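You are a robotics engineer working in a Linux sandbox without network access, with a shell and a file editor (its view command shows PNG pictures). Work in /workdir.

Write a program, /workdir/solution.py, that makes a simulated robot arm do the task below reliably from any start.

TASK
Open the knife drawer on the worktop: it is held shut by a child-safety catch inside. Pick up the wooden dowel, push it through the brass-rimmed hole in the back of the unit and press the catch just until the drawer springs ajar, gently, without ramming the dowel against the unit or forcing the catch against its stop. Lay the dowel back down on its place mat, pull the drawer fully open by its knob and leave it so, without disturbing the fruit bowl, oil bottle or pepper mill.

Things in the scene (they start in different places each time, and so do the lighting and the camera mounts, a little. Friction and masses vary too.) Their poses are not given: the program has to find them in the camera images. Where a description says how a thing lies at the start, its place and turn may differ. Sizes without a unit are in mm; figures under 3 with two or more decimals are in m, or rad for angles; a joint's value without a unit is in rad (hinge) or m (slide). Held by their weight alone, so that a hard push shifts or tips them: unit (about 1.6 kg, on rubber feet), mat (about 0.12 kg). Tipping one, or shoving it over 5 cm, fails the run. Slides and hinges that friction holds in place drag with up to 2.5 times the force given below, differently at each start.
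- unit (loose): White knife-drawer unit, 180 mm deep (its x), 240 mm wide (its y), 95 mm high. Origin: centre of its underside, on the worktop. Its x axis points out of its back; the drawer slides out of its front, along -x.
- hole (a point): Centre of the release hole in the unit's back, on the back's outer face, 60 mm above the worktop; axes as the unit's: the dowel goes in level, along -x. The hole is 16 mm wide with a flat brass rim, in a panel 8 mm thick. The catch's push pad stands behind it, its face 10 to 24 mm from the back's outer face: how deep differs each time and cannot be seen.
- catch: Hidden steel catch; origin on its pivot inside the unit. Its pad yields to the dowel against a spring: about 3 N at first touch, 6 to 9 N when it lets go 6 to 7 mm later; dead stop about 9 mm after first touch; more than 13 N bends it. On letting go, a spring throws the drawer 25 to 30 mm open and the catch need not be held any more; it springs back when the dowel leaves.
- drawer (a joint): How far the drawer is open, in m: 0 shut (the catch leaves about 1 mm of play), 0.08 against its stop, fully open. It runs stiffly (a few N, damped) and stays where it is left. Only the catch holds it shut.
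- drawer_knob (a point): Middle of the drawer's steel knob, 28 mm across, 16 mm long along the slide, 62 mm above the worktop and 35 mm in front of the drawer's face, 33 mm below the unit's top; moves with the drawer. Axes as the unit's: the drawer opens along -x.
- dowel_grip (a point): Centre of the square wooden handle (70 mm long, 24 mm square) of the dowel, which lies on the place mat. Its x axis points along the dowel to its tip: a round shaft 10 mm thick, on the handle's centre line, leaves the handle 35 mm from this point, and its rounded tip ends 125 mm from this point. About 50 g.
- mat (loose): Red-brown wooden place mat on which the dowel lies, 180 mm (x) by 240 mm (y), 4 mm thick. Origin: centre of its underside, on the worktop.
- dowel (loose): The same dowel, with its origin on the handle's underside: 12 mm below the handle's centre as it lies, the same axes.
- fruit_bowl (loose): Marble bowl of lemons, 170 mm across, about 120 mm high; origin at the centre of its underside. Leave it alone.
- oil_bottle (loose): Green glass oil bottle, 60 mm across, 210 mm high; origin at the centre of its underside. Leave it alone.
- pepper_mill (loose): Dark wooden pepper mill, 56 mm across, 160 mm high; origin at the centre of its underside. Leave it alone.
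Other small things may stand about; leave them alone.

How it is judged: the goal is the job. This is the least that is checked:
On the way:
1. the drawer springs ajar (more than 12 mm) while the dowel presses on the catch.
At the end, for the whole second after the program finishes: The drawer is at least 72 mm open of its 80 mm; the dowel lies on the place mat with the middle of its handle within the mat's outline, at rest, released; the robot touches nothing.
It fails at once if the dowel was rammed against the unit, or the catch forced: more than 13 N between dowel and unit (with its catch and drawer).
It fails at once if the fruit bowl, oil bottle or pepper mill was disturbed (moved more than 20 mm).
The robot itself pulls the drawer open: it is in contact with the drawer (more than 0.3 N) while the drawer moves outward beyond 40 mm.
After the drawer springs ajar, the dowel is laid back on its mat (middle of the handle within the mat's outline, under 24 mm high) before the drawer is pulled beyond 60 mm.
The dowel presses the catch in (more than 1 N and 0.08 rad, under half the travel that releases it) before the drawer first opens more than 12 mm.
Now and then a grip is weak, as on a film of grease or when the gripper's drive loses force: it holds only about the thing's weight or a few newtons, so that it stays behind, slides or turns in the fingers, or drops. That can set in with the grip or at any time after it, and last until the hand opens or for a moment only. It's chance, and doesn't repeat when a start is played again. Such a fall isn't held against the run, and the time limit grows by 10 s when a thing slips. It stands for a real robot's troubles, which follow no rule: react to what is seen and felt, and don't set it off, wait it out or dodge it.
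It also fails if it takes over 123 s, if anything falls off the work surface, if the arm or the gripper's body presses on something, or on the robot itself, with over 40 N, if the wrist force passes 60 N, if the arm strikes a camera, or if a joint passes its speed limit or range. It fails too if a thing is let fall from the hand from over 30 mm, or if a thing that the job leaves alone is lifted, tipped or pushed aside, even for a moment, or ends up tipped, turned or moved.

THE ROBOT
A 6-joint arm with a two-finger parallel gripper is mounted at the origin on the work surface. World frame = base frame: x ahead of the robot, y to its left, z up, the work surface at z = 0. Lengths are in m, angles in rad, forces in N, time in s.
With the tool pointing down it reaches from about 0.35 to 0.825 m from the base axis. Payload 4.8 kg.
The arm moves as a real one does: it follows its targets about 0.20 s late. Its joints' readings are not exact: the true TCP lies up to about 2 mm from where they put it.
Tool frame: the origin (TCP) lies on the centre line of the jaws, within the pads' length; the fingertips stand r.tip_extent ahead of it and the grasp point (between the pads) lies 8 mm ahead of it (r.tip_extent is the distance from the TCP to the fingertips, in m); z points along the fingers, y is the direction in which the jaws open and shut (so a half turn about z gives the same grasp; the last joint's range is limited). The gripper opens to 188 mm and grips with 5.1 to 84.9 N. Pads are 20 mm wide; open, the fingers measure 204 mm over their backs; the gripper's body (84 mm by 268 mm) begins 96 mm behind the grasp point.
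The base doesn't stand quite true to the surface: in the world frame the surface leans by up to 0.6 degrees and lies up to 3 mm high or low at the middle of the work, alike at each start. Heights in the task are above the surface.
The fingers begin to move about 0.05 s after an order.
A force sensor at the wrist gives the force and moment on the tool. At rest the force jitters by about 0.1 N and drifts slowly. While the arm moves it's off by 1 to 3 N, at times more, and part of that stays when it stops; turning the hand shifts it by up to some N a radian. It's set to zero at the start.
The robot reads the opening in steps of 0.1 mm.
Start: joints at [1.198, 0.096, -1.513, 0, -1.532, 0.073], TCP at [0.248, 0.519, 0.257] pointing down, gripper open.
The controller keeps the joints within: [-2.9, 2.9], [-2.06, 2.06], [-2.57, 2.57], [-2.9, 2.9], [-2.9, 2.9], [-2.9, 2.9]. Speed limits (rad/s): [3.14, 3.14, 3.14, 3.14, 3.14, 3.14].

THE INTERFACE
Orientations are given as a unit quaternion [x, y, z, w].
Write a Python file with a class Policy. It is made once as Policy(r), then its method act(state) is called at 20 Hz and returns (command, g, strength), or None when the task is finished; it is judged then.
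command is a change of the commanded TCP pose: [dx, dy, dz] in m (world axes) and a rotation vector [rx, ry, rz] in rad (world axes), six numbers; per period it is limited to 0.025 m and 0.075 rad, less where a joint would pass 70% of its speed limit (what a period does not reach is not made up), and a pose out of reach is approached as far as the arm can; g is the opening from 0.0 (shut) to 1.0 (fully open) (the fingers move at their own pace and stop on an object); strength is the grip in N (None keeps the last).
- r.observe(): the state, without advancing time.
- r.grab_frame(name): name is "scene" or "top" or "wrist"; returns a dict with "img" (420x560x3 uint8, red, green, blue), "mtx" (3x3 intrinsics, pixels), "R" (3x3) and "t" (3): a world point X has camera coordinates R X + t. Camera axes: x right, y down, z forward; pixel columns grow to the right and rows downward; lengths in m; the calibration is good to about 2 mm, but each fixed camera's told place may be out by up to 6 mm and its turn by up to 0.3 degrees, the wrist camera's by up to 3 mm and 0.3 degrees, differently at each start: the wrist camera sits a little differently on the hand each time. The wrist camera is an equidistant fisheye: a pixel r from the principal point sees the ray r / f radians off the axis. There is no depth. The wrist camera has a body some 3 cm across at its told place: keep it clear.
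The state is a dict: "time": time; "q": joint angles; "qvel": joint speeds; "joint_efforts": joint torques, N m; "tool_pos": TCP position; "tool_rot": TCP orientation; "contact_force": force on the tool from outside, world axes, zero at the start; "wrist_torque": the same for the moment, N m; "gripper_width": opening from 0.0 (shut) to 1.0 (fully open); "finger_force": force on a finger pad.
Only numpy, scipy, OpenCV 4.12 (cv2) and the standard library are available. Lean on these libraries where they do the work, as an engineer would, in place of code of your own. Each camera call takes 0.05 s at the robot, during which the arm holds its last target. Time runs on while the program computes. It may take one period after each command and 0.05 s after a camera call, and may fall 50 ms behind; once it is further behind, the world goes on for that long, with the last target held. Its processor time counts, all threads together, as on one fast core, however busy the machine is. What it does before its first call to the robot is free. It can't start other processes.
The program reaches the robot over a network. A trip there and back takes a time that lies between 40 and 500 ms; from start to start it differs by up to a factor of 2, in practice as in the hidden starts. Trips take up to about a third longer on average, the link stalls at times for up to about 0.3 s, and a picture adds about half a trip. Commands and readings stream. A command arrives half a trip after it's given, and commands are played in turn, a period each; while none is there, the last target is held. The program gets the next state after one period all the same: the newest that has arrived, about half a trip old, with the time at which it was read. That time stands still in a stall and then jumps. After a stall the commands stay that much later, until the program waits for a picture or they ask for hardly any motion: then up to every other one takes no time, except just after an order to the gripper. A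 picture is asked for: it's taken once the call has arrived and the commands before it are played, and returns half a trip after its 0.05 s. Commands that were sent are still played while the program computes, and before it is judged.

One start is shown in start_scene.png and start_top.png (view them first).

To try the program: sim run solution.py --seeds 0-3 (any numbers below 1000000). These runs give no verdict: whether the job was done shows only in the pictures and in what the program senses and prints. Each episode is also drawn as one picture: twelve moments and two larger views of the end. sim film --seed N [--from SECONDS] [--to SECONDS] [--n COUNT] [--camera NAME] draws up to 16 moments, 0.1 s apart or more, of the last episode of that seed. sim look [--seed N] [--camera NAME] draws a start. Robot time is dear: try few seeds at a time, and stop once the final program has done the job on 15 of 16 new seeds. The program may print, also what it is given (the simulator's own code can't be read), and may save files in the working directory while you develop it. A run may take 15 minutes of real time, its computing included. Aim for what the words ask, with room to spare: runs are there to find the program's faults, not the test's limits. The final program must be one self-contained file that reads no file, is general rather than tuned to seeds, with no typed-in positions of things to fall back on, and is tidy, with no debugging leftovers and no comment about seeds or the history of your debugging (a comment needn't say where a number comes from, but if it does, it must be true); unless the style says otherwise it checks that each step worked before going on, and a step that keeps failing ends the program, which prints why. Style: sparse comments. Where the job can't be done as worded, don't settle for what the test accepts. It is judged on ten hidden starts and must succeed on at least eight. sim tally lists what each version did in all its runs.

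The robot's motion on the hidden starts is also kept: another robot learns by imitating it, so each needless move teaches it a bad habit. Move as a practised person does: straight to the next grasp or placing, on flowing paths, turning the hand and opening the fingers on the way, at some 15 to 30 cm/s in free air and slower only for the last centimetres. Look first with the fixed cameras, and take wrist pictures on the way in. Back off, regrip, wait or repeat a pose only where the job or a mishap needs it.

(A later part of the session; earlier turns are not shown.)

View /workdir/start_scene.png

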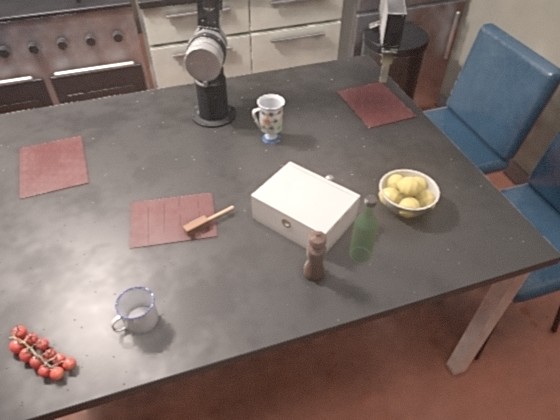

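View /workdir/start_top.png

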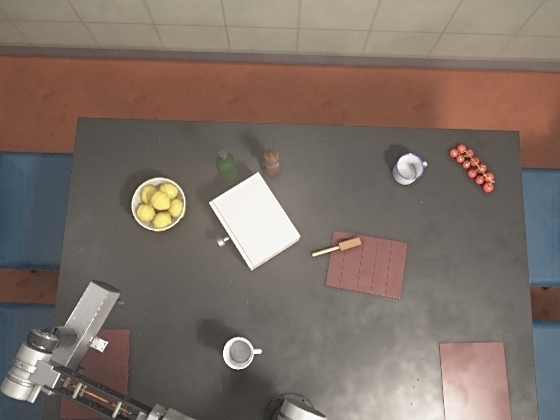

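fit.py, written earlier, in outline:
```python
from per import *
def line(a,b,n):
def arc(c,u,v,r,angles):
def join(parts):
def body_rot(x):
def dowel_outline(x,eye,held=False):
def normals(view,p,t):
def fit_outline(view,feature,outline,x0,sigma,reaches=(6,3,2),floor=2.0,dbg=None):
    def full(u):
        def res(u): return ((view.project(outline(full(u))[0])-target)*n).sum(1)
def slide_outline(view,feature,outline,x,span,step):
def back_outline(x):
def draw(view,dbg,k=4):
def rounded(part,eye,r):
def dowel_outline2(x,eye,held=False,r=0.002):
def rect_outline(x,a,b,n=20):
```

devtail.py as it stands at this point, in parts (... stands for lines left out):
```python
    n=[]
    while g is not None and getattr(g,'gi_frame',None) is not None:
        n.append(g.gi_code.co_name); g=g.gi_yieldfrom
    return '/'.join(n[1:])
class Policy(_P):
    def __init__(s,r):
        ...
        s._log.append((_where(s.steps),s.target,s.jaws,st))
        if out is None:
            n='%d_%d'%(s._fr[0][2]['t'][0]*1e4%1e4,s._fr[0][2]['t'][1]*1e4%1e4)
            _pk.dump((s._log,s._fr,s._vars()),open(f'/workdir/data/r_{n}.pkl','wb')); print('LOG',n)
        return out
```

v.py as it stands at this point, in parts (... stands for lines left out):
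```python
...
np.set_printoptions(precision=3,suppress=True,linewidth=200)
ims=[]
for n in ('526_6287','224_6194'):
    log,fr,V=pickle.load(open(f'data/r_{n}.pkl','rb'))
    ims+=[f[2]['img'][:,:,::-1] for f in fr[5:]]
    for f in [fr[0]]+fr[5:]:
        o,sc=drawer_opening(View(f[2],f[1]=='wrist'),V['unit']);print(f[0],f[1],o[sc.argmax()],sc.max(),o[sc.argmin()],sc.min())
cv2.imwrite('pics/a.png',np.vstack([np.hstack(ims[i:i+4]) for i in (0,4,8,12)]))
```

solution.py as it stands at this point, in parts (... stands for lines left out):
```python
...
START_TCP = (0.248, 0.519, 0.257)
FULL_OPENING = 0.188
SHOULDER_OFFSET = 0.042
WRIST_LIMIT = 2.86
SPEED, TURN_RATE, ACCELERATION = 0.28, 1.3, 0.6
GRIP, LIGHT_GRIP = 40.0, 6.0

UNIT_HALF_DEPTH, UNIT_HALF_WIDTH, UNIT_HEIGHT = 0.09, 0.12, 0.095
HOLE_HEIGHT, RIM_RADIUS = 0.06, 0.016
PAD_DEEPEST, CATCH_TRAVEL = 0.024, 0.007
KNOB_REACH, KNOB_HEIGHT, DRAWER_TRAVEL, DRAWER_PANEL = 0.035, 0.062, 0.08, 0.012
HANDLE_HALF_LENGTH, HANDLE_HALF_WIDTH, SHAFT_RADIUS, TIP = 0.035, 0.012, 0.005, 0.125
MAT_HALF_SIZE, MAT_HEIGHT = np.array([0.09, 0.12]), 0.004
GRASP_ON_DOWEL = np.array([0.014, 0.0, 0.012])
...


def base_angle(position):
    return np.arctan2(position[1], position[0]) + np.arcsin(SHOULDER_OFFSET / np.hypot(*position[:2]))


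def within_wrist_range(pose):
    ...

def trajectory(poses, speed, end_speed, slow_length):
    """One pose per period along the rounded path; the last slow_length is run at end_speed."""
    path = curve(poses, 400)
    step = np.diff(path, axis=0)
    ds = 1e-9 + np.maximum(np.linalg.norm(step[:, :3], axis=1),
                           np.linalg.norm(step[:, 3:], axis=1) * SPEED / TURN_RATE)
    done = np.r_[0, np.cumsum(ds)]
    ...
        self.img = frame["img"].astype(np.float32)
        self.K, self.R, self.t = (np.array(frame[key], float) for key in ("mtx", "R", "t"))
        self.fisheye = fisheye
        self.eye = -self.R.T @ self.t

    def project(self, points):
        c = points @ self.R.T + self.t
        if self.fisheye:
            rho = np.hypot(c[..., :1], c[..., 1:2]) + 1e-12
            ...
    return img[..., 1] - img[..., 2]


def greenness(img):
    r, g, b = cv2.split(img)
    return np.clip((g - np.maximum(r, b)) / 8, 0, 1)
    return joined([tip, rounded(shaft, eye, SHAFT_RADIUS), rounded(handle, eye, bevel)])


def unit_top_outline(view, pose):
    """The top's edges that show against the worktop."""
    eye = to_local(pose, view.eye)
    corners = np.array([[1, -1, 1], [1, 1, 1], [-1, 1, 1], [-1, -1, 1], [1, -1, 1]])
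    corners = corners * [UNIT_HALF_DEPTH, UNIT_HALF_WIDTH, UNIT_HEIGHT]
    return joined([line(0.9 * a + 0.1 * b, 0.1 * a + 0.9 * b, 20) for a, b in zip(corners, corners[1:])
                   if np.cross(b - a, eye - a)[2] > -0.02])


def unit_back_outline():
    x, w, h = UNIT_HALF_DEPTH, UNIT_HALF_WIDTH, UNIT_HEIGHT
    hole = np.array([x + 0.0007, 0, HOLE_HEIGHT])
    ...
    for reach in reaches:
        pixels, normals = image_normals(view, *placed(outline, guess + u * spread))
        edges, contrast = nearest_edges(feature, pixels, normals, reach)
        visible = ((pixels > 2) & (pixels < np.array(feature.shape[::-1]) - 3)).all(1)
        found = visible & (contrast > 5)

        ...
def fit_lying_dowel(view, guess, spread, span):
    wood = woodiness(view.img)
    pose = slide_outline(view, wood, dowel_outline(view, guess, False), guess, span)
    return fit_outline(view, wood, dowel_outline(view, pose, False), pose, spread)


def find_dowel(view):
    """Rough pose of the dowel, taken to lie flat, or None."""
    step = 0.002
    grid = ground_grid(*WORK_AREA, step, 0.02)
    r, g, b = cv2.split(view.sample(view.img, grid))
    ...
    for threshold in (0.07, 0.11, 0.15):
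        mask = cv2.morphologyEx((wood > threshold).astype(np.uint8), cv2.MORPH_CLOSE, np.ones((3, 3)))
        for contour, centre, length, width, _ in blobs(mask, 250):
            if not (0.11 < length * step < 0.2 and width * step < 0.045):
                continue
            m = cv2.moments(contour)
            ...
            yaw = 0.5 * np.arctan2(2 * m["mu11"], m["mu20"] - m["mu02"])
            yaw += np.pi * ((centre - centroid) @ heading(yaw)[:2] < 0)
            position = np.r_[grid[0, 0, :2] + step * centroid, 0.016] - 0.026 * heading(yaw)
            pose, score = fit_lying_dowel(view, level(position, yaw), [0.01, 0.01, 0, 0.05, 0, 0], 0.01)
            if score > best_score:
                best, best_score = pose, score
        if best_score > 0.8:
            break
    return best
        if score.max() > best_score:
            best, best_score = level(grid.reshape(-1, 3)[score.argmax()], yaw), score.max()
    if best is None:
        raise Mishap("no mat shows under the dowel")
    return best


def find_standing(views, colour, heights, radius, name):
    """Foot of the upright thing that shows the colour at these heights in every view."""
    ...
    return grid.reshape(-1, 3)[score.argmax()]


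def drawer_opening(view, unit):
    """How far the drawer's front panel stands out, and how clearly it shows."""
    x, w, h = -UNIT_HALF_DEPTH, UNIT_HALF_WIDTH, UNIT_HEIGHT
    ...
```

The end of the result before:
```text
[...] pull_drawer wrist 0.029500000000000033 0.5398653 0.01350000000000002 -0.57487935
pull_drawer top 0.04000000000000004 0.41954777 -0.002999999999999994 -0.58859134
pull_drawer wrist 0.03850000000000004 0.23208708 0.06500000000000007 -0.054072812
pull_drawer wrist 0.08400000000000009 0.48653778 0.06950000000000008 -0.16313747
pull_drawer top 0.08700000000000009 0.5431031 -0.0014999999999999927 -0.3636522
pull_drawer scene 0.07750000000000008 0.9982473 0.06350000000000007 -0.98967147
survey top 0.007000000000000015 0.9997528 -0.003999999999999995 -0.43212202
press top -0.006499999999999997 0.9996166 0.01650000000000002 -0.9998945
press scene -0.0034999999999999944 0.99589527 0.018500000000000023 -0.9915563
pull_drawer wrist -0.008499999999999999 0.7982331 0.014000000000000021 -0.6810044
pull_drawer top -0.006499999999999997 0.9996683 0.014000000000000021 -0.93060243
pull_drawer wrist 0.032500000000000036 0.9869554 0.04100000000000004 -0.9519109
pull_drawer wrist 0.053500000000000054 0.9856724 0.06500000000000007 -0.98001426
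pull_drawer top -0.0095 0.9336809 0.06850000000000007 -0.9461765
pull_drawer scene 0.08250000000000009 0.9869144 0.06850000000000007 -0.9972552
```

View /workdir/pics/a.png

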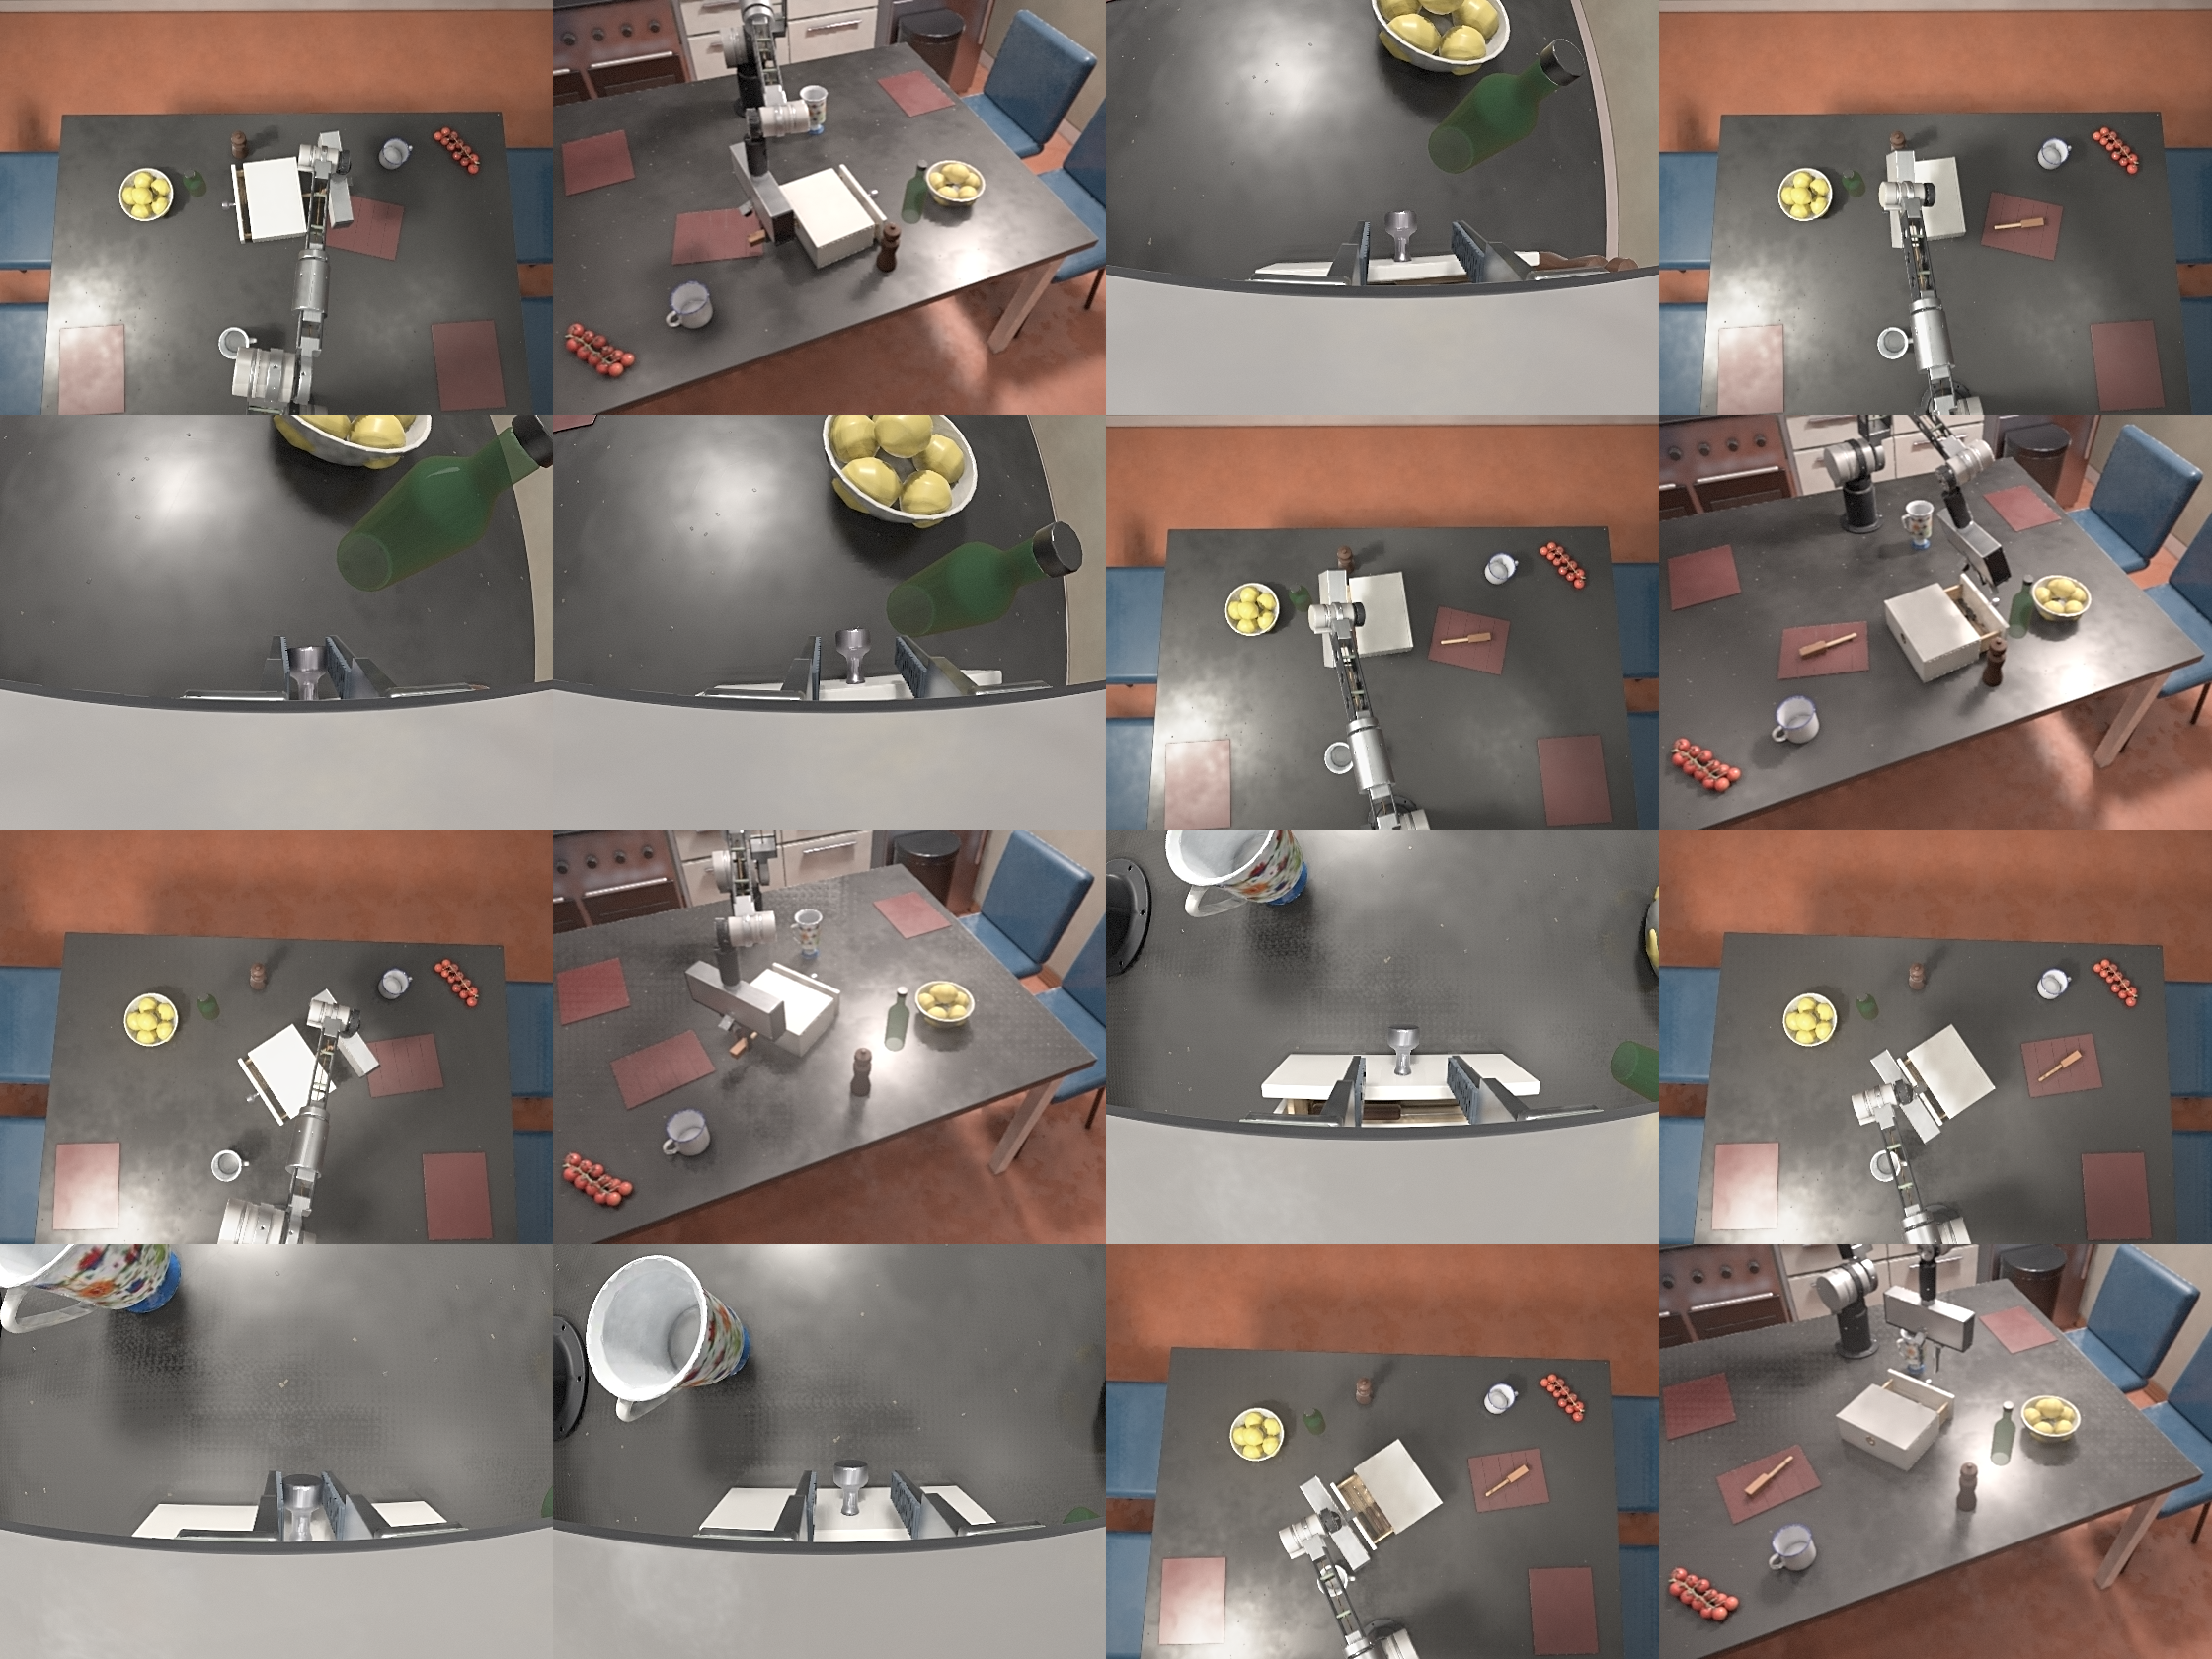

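```bash
cd /workdir; python3 - <<'E'
s=open('solution.py').read()
s=s.replace("WRIST_LIMIT = 2.86\n","WRIST_LIMIT = 2.87\nLAST_WRIST_ROW = 280\n")
s=s.replace("GRIP, LIGHT_GRIP = 40.0, 6.0\n","GRIP, LIGHT_GRIP, READY_OPENING = 35.0, 6.0, 0.052\n")
s=s.replace("PAD_DEEPEST, CATCH_TRAVEL = 0.024, 0.007\n","PAD_DEPTHS, PRESS_TRAVELS, PRESS_LIMIT = (0.010, 0.024), (0.0066, 0.0078, 0.0084), 9.5\n")
s=s.replace("KNOB_REACH, KNOB_HEIGHT, DRAWER_TRAVEL, DRAWER_PANEL = 0.035, 0.062, 0.08, 0.012\n","KNOB, KNOB_RADIUS = np.array([-0.125, 0.0, 0.062]), 0.014\nDRAWER_TRAVEL, DRAWER_PANEL = 0.08, 0.014\n")
s=s.replace('''    return np.arctan2(position[1], position[0]) + np.arcsin(SHOULDER_OFFSET / np.hypot(*position[:2]))
''','''    x, y = position[..., 0], position[..., 1]
    return np.arctan2(y, x) + np.arcsin(SHOULDER_OFFSET / np.hypot(x, y))
''')
s=s.replace('''    path = curve(poses, 400)
''','''    path = curve(poses, 400)
    path[:, 3] = np.clip(path[:, 3], base_angle(path) - WRIST_LIMIT, base_angle(path) + WRIST_LIMIT)
''')
s=s.replace('''        self.eye = -self.R.T @ self.t
''','''        self.eye = -self.R.T @ self.t
        self.pose = np.r_[self.eye, Rotation.from_matrix(self.R.T).as_euler("ZYX")]
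        self.corner = np.array([self.img.shape[1] - 3, LAST_WRIST_ROW if fisheye else self.img.shape[0] - 3])
''')
s=s.replace("((pixels > 2) & (pixels < np.array(feature.shape[::-1]) - 3)).all(1)","((pixels > 2) & (pixels < view.corner)).all(1)")
s=s.replace('''def greenness(img):''','''def redness(img):
    return img[..., 0] - img[..., 1]


def greenness(img):''')
a=s.index("def unit_top_outline"); b=s.index("def unit_back_outline")
s=s[:a]+'''def rectangle_sides(half_x, half_y, z):
    corners = np.array([[1, -1, 1], [1, 1, 1], [-1, 1, 1], [-1, -1, 1], [1, -1, 1]]) * [half_x, half_y, z]
    return [line(0.9 * a + 0.1 * b, 0.1 * a + 0.9 * b, 20) for a, b in zip(corners, corners[1:])]


def unit_top_outline(view, pose):
    """The top's edges that show against the worktop."""
    eye = to_local(pose, view.eye)
    return joined([(points, tangents) for points, tangents in rectangle_sides(*UNIT_HALF_SIZE, UNIT_HEIGHT)
                   if np.cross(tangents[0], eye - points[0])[2] > -0.1])


def drawer_outline(view, pose):
    """Front panel and knob, in the frame that is the unit's while the drawer is shut."""
    x, w, h = -UNIT_HALF_DEPTH, UNIT_HALF_WIDTH, UNIT_HEIGHT
    back = x + DRAWER_PANEL
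    knob = [line(KNOB - 0.005 * X, KNOB + 0.005 * X, 10), line(KNOB + 0.005 * X, KNOB - 0.005 * X, 10)]
    return joined([line([x, w - 0.01, 0.004], [x, 0.01 - w, 0.004], 30),
                   line([back, 0.01 - w, h], [back, w - 0.01, h], 30),
                   line([x, w, h - 0.004], [x, w, 0.01], 12), line([x, -w, 0.01], [x, -w, h - 0.004], 12),
                   line([back - 0.002, w, h], [x + 0.002, w, h], 6), line([x + 0.002, -w, h], [back - 0.002, -w, h], 6),
                   rounded(knob, to_local(pose, view.eye), KNOB_RADIUS)])


'''+s[b:]
s=s.replace("rectangle_sides(*UNIT_HALF_SIZE, UNIT_HEIGHT)\n","sides\n").replace('''    eye = to_local(pose, view.eye)
    return joined([(points, tangents)''','''    eye, sides = to_local(pose, view.eye), rectangle_sides(UNIT_HALF_DEPTH, UNIT_HALF_WIDTH, UNIT_HEIGHT)
    return joined([(points, tangents)''')
s=s.replace('''    return fit_outline(view, wood, dowel_outline(view, pose, False), pose, spread)
''','''    return fit_outline(view, wood, dowel_outline(view, pose, False), pose, spread)


def fit_gripped_dowel(view, guess, spread):
    return fit_outline(view, woodiness(view.img), dowel_outline(view, guess, True), guess, spread)
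''')
s=s.replace('''        raise Mishap("no mat shows under the dowel")
    return best
''','''        raise Mishap("no mat shows under the dowel")
    outline = joined(rectangle_sides(*MAT_HALF_SIZE, 0.0))
    return fit_outline(top, redness(top.img), outline, best, [0.005, 0.005, 0, 0.05, 0, 0])[0]
''')
s=s.replace('''def find_dowel(view):
    """Rough pose of the dowel, taken to lie flat, or None."""''','''def dowel_postures(pose, unit):
    """The dowel lying flat and, if its tip is at the unit, propped up in the hole or on the top's edge."""
    yield pose
    if (np.abs(to_local(unit, to_world(pose, TIP * X))[:2]) < [UNIT_HALF_DEPTH + 0.03, UNIT_HALF_WIDTH + 0.03]).all():
        for rise in (0.3, 0.4, 0.65):
            height = HANDLE_HALF_WIDTH * np.cos(rise) + HANDLE_HALF_LENGTH * np.sin(rise)
            yield np.r_[pose[:2], unit[2] + height, pose[3], -rise, 0.0]


def find_dowel(view, unit):
    """Rough pose of the dowel, or None."""''')
s=s.replace('''            pose, score = fit_lying_dowel(view, level(position, yaw), [0.01, 0.01, 0, 0.05, 0, 0], 0.01)
            if score > best_score:
                best, best_score = pose, score
''','''            for guess in dowel_postures(level(position, yaw), unit):
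                pose, score = fit_lying_dowel(view, guess, [0.01, 0.01, 0, 0.05, 0, 0], 0.02)
                if score > best_score + 0.05 * abs(guess[4]):
                    best, best_score = pose, score
''').replace("0.11 < length * step","0.1 < length * step")
a=s.index("def drawer_opening")
s=s[:a]+'''class DrawerGauge:
    """Reads the drawer's opening in a fixed camera, against that camera's picture of it shut."""

    def __init__(self, view, unit):
        x, w, h = -UNIT_HALF_DEPTH, UNIT_HALF_WIDTH, UNIT_HEIGHT
        self.edge = placed(line([x, w - 0.01, h], [x, 0.01 - w, h], 60), unit)
        self.outward = -heading(unit[3])
        offsets = np.arange(-0.025, 0.025, 0.0005)
        self.shut = self.peak(offsets, self.scores(view, offsets))

    def scores(self, view, offsets):
        return edge_scores(view, whiteness(view.img), self.edge, offsets[:, None] * self.outward)

    @staticmethod
    def peak(offsets, scores):
        return offsets[(scores >= scores.max() - 0.1) & (np.abs(offsets - offsets[scores.argmax()]) < 0.008)].mean()

    def read(self, view):
        """The opening, or None if no front panel shows standing out from the unit."""
        offsets = self.shut + np.arange(0.012, DRAWER_TRAVEL + 0.015, 0.0005)
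        panel = np.minimum(self.scores(view, offsets), -self.scores(view, offsets - DRAWER_PANEL))
        return self.peak(offsets, panel) - self.shut if panel.max() > 0.35 else None


class Policy:
    def __init__(self, robot):
        self.robot = robot
        self.state = self.target = None
        self.jaws, self.strength = FULL_OPENING, GRIP
        self.unit = self.mat = self.dowel = self.fragile = self.gauges = None
        self.in_hand = self.hand_in_camera = self.grip_look = self.way_out = None
        self.side_error = self.opening = 0.0
        self.measured_up_close = False
        self.steps = self.run()

    def act(self, state):
        self.state = state
        if self.target is None:
            self.target = level(START_TCP, self.hand()[3])
        pose = next(self.steps, None)
        if pose is None:
            return None
        command = np.r_[pose[:3] - self.target[:3], (rotation(pose) * rotation(self.target).inv()).as_rotvec()]
        self.target = pose
        return command, self.jaws / FULL_OPENING, self.strength

    # Senses

    def look(self, camera):
        view = View(self.robot.grab_frame(camera), camera == "wrist")
        self.state = self.robot.observe()
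        return view

    def hand(self):
        turn = Rotation.from_quat(self.state["tool_rot"]) * Rotation.from_rotvec(np.pi * X)
        return np.r_[self.state["tool_pos"], turn.as_euler("ZYX")]

    def gap(self):
        return self.state["gripper_width"] * FULL_OPENING

    def along(self, origin, axis):
        """How far the hand has come along the axis, and the force that resists it."""
        return (self.hand()[:3] - origin[:3]) @ axis, -np.array(self.state["contact_force"]) @ axis

    def check_hold(self):
        if self.gap() < 0.02:
            raise Mishap("the fingers have lost their hold")

    def grip_is_firm(self):
        return 0.02 < self.gap() < 0.03 and self.state["finger_force"] > 0.4 * GRIP

    def read_drawer(self, *cameras):
        for camera in cameras:
            opening = self.gauges[camera].read(self.look(camera))
            if opening is not None:
                return opening
        return None

    def mat_margin(self, points):
        """How far inside the mat's outline the points lie."""
        return (MAT_HALF_SIZE - np.abs(to_local(self.mat, points)[..., :2])).min(-1)

    def dowel_lies_flat(self):
        corners = [(x * HANDLE_HALF_LENGTH, y * HANDLE_HALF_WIDTH, 0) for x in (-1, 1) for y in (-1, 1)]
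        on_mat = self.mat_margin(to_world(self.dowel, GRASP_ON_DOWEL)) > 0.005
        off_mat = self.mat_margin(to_world(self.dowel, corners)).max() < -0.002
        return abs(self.dowel[4]) < 0.1 and (on_mat or off_mat)

    # Motion

    def move(self, *poses, speed=SPEED, end_speed=SPEED, slow_length=0.012, watch=None):
        for pose in trajectory([self.target, *poses], speed, end_speed, slow_length):
            if watch and watch():
                return
            yield pose

    def pause(self, seconds):
        for _ in range(round(seconds / DT)):
            yield self.target

    def set_jaws(self, opening):
        yield from self.pause(0.15)
        self.jaws = opening
        yield from self.pause(0.3 if opening == 0 else 0.2)

    def ease_to(self, origin, axis, goal, force_limit, top_speed):
        """Advance, ever slower, until the hand itself has reached the goal: the arm gives under load."""
        sent = (self.target[:3] - origin[:3]) @ axis
        for _ in range(round(4 / DT)):
            self.check_hold()
            reached, force = self.along(origin, axis)
            if reached >= goal or force > force_limit:
                return
            speed = np.clip(goal - reached, 0.0015, top_speed)
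            sent = max(sent, min(sent + speed * DT, goal + 0.001 + force / 1800))
            yield shifted(origin, sent * axis)

    def room(self, poses, opening):
        """Clearance as a share of the margins wanted round the things to leave alone and round the unit."""
        held = self.in_hand is not None
        return min(clearance(poses, self.fragile, READY_OPENING, held) / 0.022,
                   clearance(poses, unit_points(self.unit, opening), READY_OPENING, held) / 0.007)

    def travel(self, goal, rise, fall, **pace):
        """Arch over to the goal, no higher than asked unless something is in the way."""
        start = self.target
        wanted = 0.95 * min(1.0, self.room([start, goal], self.opening))
        best, best_room = None, 0.0
        for extra in np.arange(0, 0.2, 0.03):
            a, b = shifted(start, (rise + extra) * Z), shifted(goal, (fall + extra) * Z)
            a[2] = max(a[2], b[2])
            path = [(start + a) / 2, a, (a + b) / 2, b, goal]
            room = self.room(curve([start, *path], 36)[2:], self.opening)
            if room > best_room:
                best, best_room = path, room
            if room > wanted:
                break
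        if best is None:
            raise GiveUp("there is no free path for the hand")
        yield from self.move(*best, **pace)

    def least_tilt(self, pitches, rolls, room_with):
        """The smallest tilt of the hand that leaves enough room, else the best compromise."""
        best, best_merit = None, 0.0
        for tilt in sorted(itertools.product(np.radians(pitches), np.radians(rolls)), key=np.linalg.norm):
            room = room_with(*tilt)
            merit = min(room, 1) - 0.3 * np.linalg.norm(tilt)
            if room > 0.2 and merit > best_merit:
                best, best_merit = tilt, merit
            if room >= 1:
                break
        if best is None:
            raise GiveUp("there is no room for the hand")
        return best

    # The job

    def run(self):
        try:
            yield from self.attempt(self.survey, 3)
            yield from self.attempt(self.use_dowel, 5, self.recover_dowel)
            yield from self.attempt(self.open_drawer, 4)
            print("done: the drawer is open and the dowel is on its mat")
        except GiveUp as reason:
            print(f"giving up: {reason}")

    def attempt(self, step, tries, recover=None):
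        for count in range(tries):
            try:
                if count and recover:
                    yield from recover()
                return (yield from step())
            except Mishap as mishap:
                print(f"{self.state['time']:.1f} s, {step.__name__}: {mishap}")
        raise GiveUp(f"{step.__name__} failed {tries} times")

    def survey(self):
        views = top, scene = self.look("top"), self.look("scene")
        self.unit = find_unit(top)
        self.dowel = find_dowel(top, self.unit)
        if self.dowel is None:
            raise Mishap("the dowel is not in sight")
        self.mat = find_mat(top, self.dowel)
        self.gauges = {"top": DrawerGauge(top, self.unit), "scene": DrawerGauge(scene, self.unit)}
        bottle = find_standing(views, greenness, (0.01, 0.05, 0.09, 0.13), 0.03, "oil bottle")
        mill = find_standing(views, brownness, (0.01, 0.055, 0.1, 0.145), 0.028, "pepper mill")
        bowl = find_standing(views, yellowness, (0.07, 0.09), 0.07, "fruit bowl")
        self.fragile = np.vstack([standing_points(bottle, (0.135, 0.165, 0.21), (0.03, 0.015, 0.015)),
                                  standing_points(mill, (0.145, 0.16), (0.028, 0.015)),
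                                  standing_points(bowl, (0.0, 0.08, 0.12), (0.05, 0.09, 0.06))])
        yield self.target

    def use_dowel(self):
        if self.opening and self.dowel_lies_flat() and self.mat_margin(self.dowel[:3]) > 0.015:
            return
        yield from self.pick_dowel()
        if not self.opening:
            if not self.dowel_lies_flat():
                yield from self.lay_down(loosely=True)
                yield from self.pick_dowel()
            yield from self.release_catch()
        yield from self.lay_down(loosely=abs(self.dowel[4]) > 0.1)

    def recover_dowel(self):
        if self.in_hand is not None and self.gap() > 0.005:
            yield from self.lay_down(loosely=True)
            return
        self.jaws, self.in_hand, self.way_out = 0.08, None, None
        above = np.r_[self.target[:2], max(self.target[2], 0.15), self.target[3], 0.0, 0.0]
        aside = compose(level(np.zeros(3), -np.sign(above[1] + 0.25) * 0.45), above)
        for pose in (above, within_wrist_range(shifted(aside, 0.1 * Z))):
            yield from self.move(np.r_[self.target[:2], pose[2], self.target[3:]], pose)
            for camera in ("wrist", "top", "scene"):
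                dowel = find_dowel(self.look(camera), self.unit)
                if dowel is not None:
                    self.dowel = dowel
                    return
        raise GiveUp("the dowel cannot be found")

    def dowel_grasp(self, pitch):
        return within_wrist_range(np.r_[to_world(self.dowel, GRASP_ON_DOWEL), self.dowel[3], pitch, 0.0])

    def pick_dowel(self):
        self.jaws, self.strength = READY_OPENING, GRIP
        pitch, _ = self.least_tilt(range(0, -31, -10), [0],
                                   lambda pitch, _: self.room(self.dowel_grasp(pitch), self.opening))
        hover = shifted(self.dowel_grasp(pitch), 0.065 * Z)
        if np.linalg.norm((hover - self.target)[:4]) < 0.15:
            yield from self.move(hover)
        else:
            yield from self.travel(hover, 0.0, 0.04)
        dowel, score = fit_lying_dowel(self.look("wrist"), self.dowel, [0.01, 0.01, 0.005, 0.1, 0, 0], 0.02)
        if score < 0.55:
            raise Mishap("the dowel is not where it was seen")
        if not self.measured_up_close:
            correction = dowel[:3] - self.dowel[:3]
            self.unit, self.mat = shifted(self.unit, correction), shifted(self.mat, correction)
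            self.fragile, self.measured_up_close = self.fragile + correction, True
        self.dowel = dowel
        grasp = self.dowel_grasp(pitch)
        yield from self.move(shifted(grasp, 0.03 * Z), grasp, end_speed=0.06)
        if abs(wrap(dowel[3] - grasp[3])) > 0.025 and abs(dowel[4]) < 0.1 and not self.opening:
            yield from self.turn_dowel_into_range()
            yield from self.move(self.dowel_grasp(pitch))
        yield from self.grip_dowel()
        if abs(dowel[4]) > 0.1:
            self.way_out = shifted(self.target, -0.045 * rotation(dowel).apply(X))

    def turn_dowel_into_range(self):
        """The last joint cannot face a dowel that points at the base: take it askew, turn it a little, let go."""
        askew = wrap(self.dowel[3] - self.target[3])
        turn = np.r_[0, 0, 0, -askew - 0.1 * np.sign(askew), 0, 0]
        yield from self.set_jaws(0.0)
        yield from self.move(shifted(self.target + turn / 2, 0.004 * Z), self.target + turn)
        yield from self.set_jaws(READY_OPENING)
        view = self.look("wrist")
        centre = self.target[:3] - GRASP_ON_DOWEL[2] * Z
        fits = []
        for yaw in self.target[3] + np.arange(-0.3, 0.31, 0.06):
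            guess = level(np.r_[(centre - GRASP_ON_DOWEL[0] * heading(yaw))[:2], self.dowel[2]], yaw)
            fits.append(fit_gripped_dowel(view, guess, [0.005, 0.005, 0, 0.05, 0, 0]))
        self.dowel, score = max(fits, key=lambda fit: fit[1])
        if score < 0.6:
            raise Mishap("the turned dowel does not show clearly")

    def grip_dowel(self):
        for _ in range(3):
            yield from self.set_jaws(0.0)
            view = self.look("wrist")
            if self.grip_is_firm():
                break
            yield from self.set_jaws(READY_OPENING)
        else:
            raise Mishap("the fingers get no firm hold on the dowel")
        hand = self.hand()
        guess = slide_outline(view, woodiness(view.img), dowel_outline(view, self.dowel, True), self.dowel, 0.006)
        dowel, score = fit_gripped_dowel(view, guess, [0.005, 0.005, 0.0004, 0.05, 0, 0])
        self.hand_in_camera = compose(inverse(view.pose), hand)
        self.in_hand = compose(inverse(hand), dowel)
        self.grip_look = self.tip_look(view)
        if abs(dowel[4]) < 0.1:
            if score < 0.6:
                raise Mishap("the dowel does not sit square in the fingers")
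            # The jaws centre the handle, so any sideways offset seen is the camera's.
            self.side_error = to_world(self.in_hand, GRASP_ON_DOWEL)[1]

    def tip_look(self, view):
        """Where the tip appears to be in the hand's frame; it changes with any slip."""
        hand = compose(view.pose, self.hand_in_camera)
        dowel, score = fit_gripped_dowel(view, compose(hand, self.in_hand), [0.005, 0.005, 0, 0.05, 0.05, 0])
        return to_local(hand, to_world(dowel, TIP * X)) if score > 0.6 else np.full(3, np.nan)

    def aim(self, depth, roll, lift=0.0):
        """Hand pose that holds the dowel square to the unit, its tip this deep in the hole."""
        dowel = compose(self.unit, np.r_[UNIT_HALF_DEPTH + TIP - depth, 0, HOLE_HEIGHT + lift, np.pi, 0, roll])
        return within_wrist_range(compose(dowel, inverse(self.in_hand)))

    def release_catch(self):
        _, roll = self.least_tilt([0], range(-30, 31, 5), lambda _, roll: clearance(
            [self.aim(depth, roll) for depth in (-0.025, 0.0, 0.033)], self.fragile, 0.024) / 0.022)
        yield from self.travel(self.aim(-0.026, roll, 0.02), 0.09, 0.04, watch=self.check_hold)
        view = self.look("wrist")
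        if not (self.grip_is_firm() and np.linalg.norm(self.tip_look(view) - self.grip_look) < 0.003):
            raise Mishap("the dowel has slipped")
        white, outline = whiteness(view.img), unit_back_outline()
        guess = slide_outline(view, white, outline, self.unit, 0.014)
        unit, score = fit_outline(view, white, outline, guess, [0.01, 0.01, 0.005, 0.05, 0.004, 0.004])
        if score < 0.55:
            raise Mishap("the hole does not show clearly")
        self.unit = unit
        yield from self.move(self.aim(-0.022, roll), self.aim(-0.014, roll), speed=0.08)
        self.way_out = self.aim(-0.018, roll)
        entry, axis = self.aim(0.0, roll), -rotation(unit).apply(X)
        touch, zero = yield from self.feel_for_pad(entry, axis)
        for travel in PRESS_TRAVELS:
            yield from self.ease_to(entry, axis, touch + travel, zero + PRESS_LIMIT, 0.004)
            self.opening = self.read_drawer("top", "scene") or 0.0
            if self.opening:
                return
        raise Mishap("the catch did not let go")

    def feel_for_pad(self, entry, axis):
        """Feed the dowel in, never ordering much more than has been felt to be free."""
        sent = free = (self.target[:3] - entry[:3]) @ axis
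        unloaded = []
        for _ in range(round(12 / DT)):
            self.check_hold()
            reached, force = self.along(entry, axis)
            if reached < -0.002 or not unloaded:
                unloaded.append(force)
            zero = np.median(unloaded[-12:])
            if reached > -0.004 and force > zero + 1.6:
                if reached < PAD_DEPTHS[0] - 0.004:
                    yield shifted(entry, (reached - 0.003) * axis)
                    raise Mishap("the dowel met the rim")
                return free, zero
            free = max(free, reached)
            if free > PAD_DEPTHS[1] + 0.004:
                break
            sent = min(sent + 0.009 * DT, free + 0.0065)
            yield shifted(entry, sent * axis)
        raise Mishap("the catch was not felt")

    def lay_down(self, loosely):
        """Put the dowel on the middle of the mat; held loosely, a tilted dowel levels itself as it lands."""
        if self.way_out is not None:
            yield from self.move(self.way_out, speed=0.05)
            self.way_out = None
        yaw = self.target[3]
        self.dowel = level(self.mat[:3] + HANDLE_HALF_WIDTH * Z - 0.03 * heading(yaw), yaw)
        goal = within_wrist_range(level(to_world(self.dowel, -self.in_hand[:3]), yaw))
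        rise = min(0.05, 0.25 * np.linalg.norm((goal - self.target)[:2]))
        if loosely:
            yield from self.travel(shifted(goal, 0.04 * Z), rise, 0.03, watch=self.check_hold)
            self.strength = LIGHT_GRIP
            zero = self.along(goal, -Z)[1]
            yield from self.move(goal, speed=0.025, watch=lambda: self.along(goal, -Z)[1] > zero + 6)
        else:
            yield from self.travel(goal, rise, 0.06, end_speed=0.04, watch=self.check_hold)
        self.in_hand = None
        yield from self.set_jaws(READY_OPENING)
        view = self.look("wrist")
        guess = slide_outline(view, woodiness(view.img), dowel_outline(view, self.dowel, True), self.dowel, 0.012)
        self.dowel, score = fit_gripped_dowel(view, guess, [0.01, 0.01, 0.001, 0.1, 0, 0])
        if score < 0.6:
            raise Mishap("the dowel does not lie where it was put")

    def knob_grasp(self, drawer, pull, tilt):
        knob = compose(drawer, np.r_[KNOB - pull * X, np.pi, tilt])
        return within_wrist_range(compose(knob, level([0, -self.side_error, 0.009], 0.0)))

    def open_drawer(self):
        self.jaws, self.strength = READY_OPENING, GRIP
        tilt = self.least_tilt(range(0, -31, -5), range(-30, 31, 10), lambda *tilt: min(
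            self.room(self.knob_grasp(self.unit, pull, tilt), pull) for pull in (0.025, 0.055, DRAWER_TRAVEL)))
        lifted = level(0.035 * Z, 0.0)
        hover = shifted(compose(self.knob_grasp(self.unit, self.opening - 0.008, tilt), lifted), 0.035 * Z)
        if np.linalg.norm((hover - self.target)[:3]) < 0.1:
            yield from self.move(hover)
        else:
            yield from self.travel(hover, 0.1, 0.02)
        view = self.look("wrist")
        guess = compose(self.unit, level(-self.opening * X, 0.0))
        white, outline = whiteness(view.img), drawer_outline(view, guess)
        guess = slide_outline(view, white, outline, guess, 0.008)
        drawer, score = fit_outline(view, white, outline, guess, [0.004, 0.004, 0.001, 0.005, 0, 0])
        if score < 0.3:
            self.opening = self.read_drawer("scene", "top") or self.opening
            raise Mishap("the knob does not show clearly")
        self.opening = -to_local(self.unit, drawer[:3])[0]
        grasp = self.knob_grasp(drawer, 0.0, tilt)
        yield from self.move(compose(grasp, lifted), grasp, end_speed=0.06)
        yield from self.set_jaws(0.0)
        try:
            yield from self.pull(-rotation(drawer).apply(X), DRAWER_TRAVEL - self.opening)
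        except Mishap as mishap:
            print(f"{self.state['time']:.1f} s, pull: {mishap}")
        yield from self.set_jaws(0.046)
        yield from self.move(compose(self.target, lifted), shifted(compose(self.target, lifted), 0.03 * Z))
        opening = self.read_drawer("scene", "top")
        if opening is None:
            raise Mishap("the drawer's front does not show")
        self.opening = min(opening, DRAWER_TRAVEL)
        if opening < DRAWER_TRAVEL - 0.004:
            raise Mishap(f"the drawer is only {1000 * opening:.0f} mm open")

    def pull(self, axis, distance):
        for _ in range(round(1.5 / DT)):
            if self.gap() < 0.03:
                break
            yield self.target
        # Pull from where the closing jaws have drawn the hand, so as not to bear sideways on the unit.
        origin = np.r_[self.hand()[:3], self.target[3:]]
        yield from self.move(shifted(origin, 0.1 * (distance - 0.002) * axis), shifted(origin, (distance - 0.002) * axis),
                             speed=0.05, end_speed=0.02, slow_length=0.008, watch=self.check_hold)
        drag = self.along(origin, axis)[1]
        yield from self.ease_to(origin, axis, distance, drag + 3, 0.004)
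        yield from self.move(np.r_[self.hand()[:3], self.target[3:]])
'''
open('solution.py','w').write(s)
E
python3 - <<'E'
s=open('/workdir/devtail.py').read()
s=s.replace("return '/'.join(n[1:])","return '/'.join(n[2:])")
s+='''
_fo=fit_outline
def fit_outline(*a,**k):
    x,q=_fo(*a,**k); f=_sys._getframe(1)
    if f.f_code.co_name.startswith('fit_'): f=f.f_back
    _FITS.append((f.f_code.co_name,x,q)); return x,q
_FITS=[]
_rd=DrawerGauge.read
def _r(s,v):
    o=_rd(s,v); print('  gauge',o); return o
DrawerGauge.read=_r
_tl=_P.tip_look
def _t(s,v):
    o=_tl(s,v); print('  tip',(o*1000).round(1)); return o
_P.tip_look=_t
_lt=_P.least_tilt
def _l(s,a,b,f):
    o=_lt(s,a,b,f)
    if any(o): print('  tilt',np.degrees(o),round(f(*o),2))
    return o
_P.least_tilt=_l
'''
s=s.replace("print('LOG',n)","print('LOG',n); print(' '.join('%s:%.2f'%(a[:9],q) for a,x,q in _FITS if a not in('turn_dowel_into_range',)))").replace("s._fr,s._vars()),open","s._fr,dict(s._vars(),fits=_FITS)),open")
open('/workdir/devtail.py','w').write(s)
E
cat > v.py <<'E'
import pickle,time
from solution import *
from fit import draw
np.set_printoptions(precision=3,suppress=True,linewidth=200)
ims=[]
for n in ('526_6287','224_6194'):
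    log,fr,V=pickle.load(open(f'data/r_{n}.pkl','rb'))
    vs=[View(f[2],f[1]=='wrist') for f in fr];u=find_unit(vs[0]);G={'top':DrawerGauge(vs[0],u),'scene':DrawerGauge(vs[1],u)}
    print([(f[0],f[1],G[f[1]].read(v)) for f,v in zip(fr,vs) if f[1]!='wrist'])
    for k,o in ((7,.026),(10,.078)):
        view=vs[k];guess = compose(V['unit'], level(-o * X, 0.0))
        white, outline = whiteness(view.img), drawer_outline(view, guess)
        guess = slide_outline(view, white, outline, guess, 0.008)
        drawer, score = fit_outline(view, white, outline, guess, [0.004, 0.004, 0.001, 0.005, 0, 0])
        print(to_local(V['unit'],to_world(drawer,KNOB))*1000,drawer[3]-V['unit'][3],score)
        p=view.project(to_world(drawer,outline[0]));ims.append(draw(view,[p,p,[1]*len(p)])[700:1200,500:1900])
cv2.imwrite('pics/a.png',np.vstack(ims))
for i in range(16):
    d=pickle.load(open(f'data/s{i}.pkl','rb'));vs=View(d['top'],0),View(d['scene'],0);u=find_unit(vs[0]);G=[DrawerGauge(v,u) for v in vs]
    s=Policy(None);s.dowel=find_dowel(vs[0],u);s.mat=find_mat(vs[0],s.dowel)
    print([(round(g.shut*1000,1),g.read(v)) for g,v in zip(G,vs)],s.mat_margin(to_world(s.dowel,GRASP_ON_DOWEL)).round(3),s.dowel_lies_flat())
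E
python3 v.py
```

View /workdir/pics/a.png

```text
[('survey', 'top', None), ('survey', 'scene', None), ('press', 'top', np.float64(0.02450000000000001)), ('press', 'scene', np.float64(0.02375000000000001)), ('pull_drawer', 'top', None), ('pull_drawer', 'top', None), ('pull_drawer', 'scene', np.float64(0.07675000000000004))]
[-151.345    4.598   60.076] -6.288147844458387 0.5425531914893617
[-204.464    2.121   61.425] -6.282161917672763 0.6585365853658537
[('survey', 'top', None), ('survey', 'scene', None), ('press', 'top', np.float64(0.02375000000000001)), ('press', 'scene', np.float64(0.024000000000000014)), ('pull_drawer', 'top', np.float64(0.02175000000000001)), ('pull_drawer', 'top', np.float64(0.07425000000000004)), ('pull_drawer', 'scene', np.float64(0.07525000000000005))]
[-150.454    1.645   59.505] -6.2825840447676 0.6637931034482759
[-200.614    0.86    59.286] -6.275600346227915 0.7123287671232876
[(np.float64(3.8), None), (np.float64(12.3), None)] 0.048 True
[(np.float64(1.8), None), (np.float64(-10.5), None)] 0.061 True
[(np.float64(7.0), None), (np.float64(14.0), None)] 0.057 True
[(np.float64(1.8), None), (np.float64(10.0), None)] 0.054 True
[(np.float64(1.3), None), (np.float64(11.3), None)] 0.042 True
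[(np.float64(1.8), None), (np.float64(1.8), None)] 0.04 True
[(np.float64(1.8), None), (np.float64(5.0), None)] 0.071 True
[(np.float64(1.3), None), (np.float64(9.3), None)] 0.054 True
[(np.float64(1.3), None), (np.float64(-0.7), None)] 0.084 True
[(np.float64(1.8), None), (np.float64(11.5), None)] 0.066 True
[(np.float64(3.3), None), (np.float64(4.0), None)] 0.054 True
[(np.float64(0.8), None), (np.float64(-1.5), None)] 0.06 True
[(np.float64(1.5), None), (np.float64(-4.0), None)] 0.05 True
[(np.float64(4.3), None), (np.float64(5.5), None)] 0.048 True
[(np.float64(1.3), None), (np.float64(5.8), None)] 0.049 True
[(np.float64(1.3), None), (np.float64(0.0), None)] 0.059 True
```

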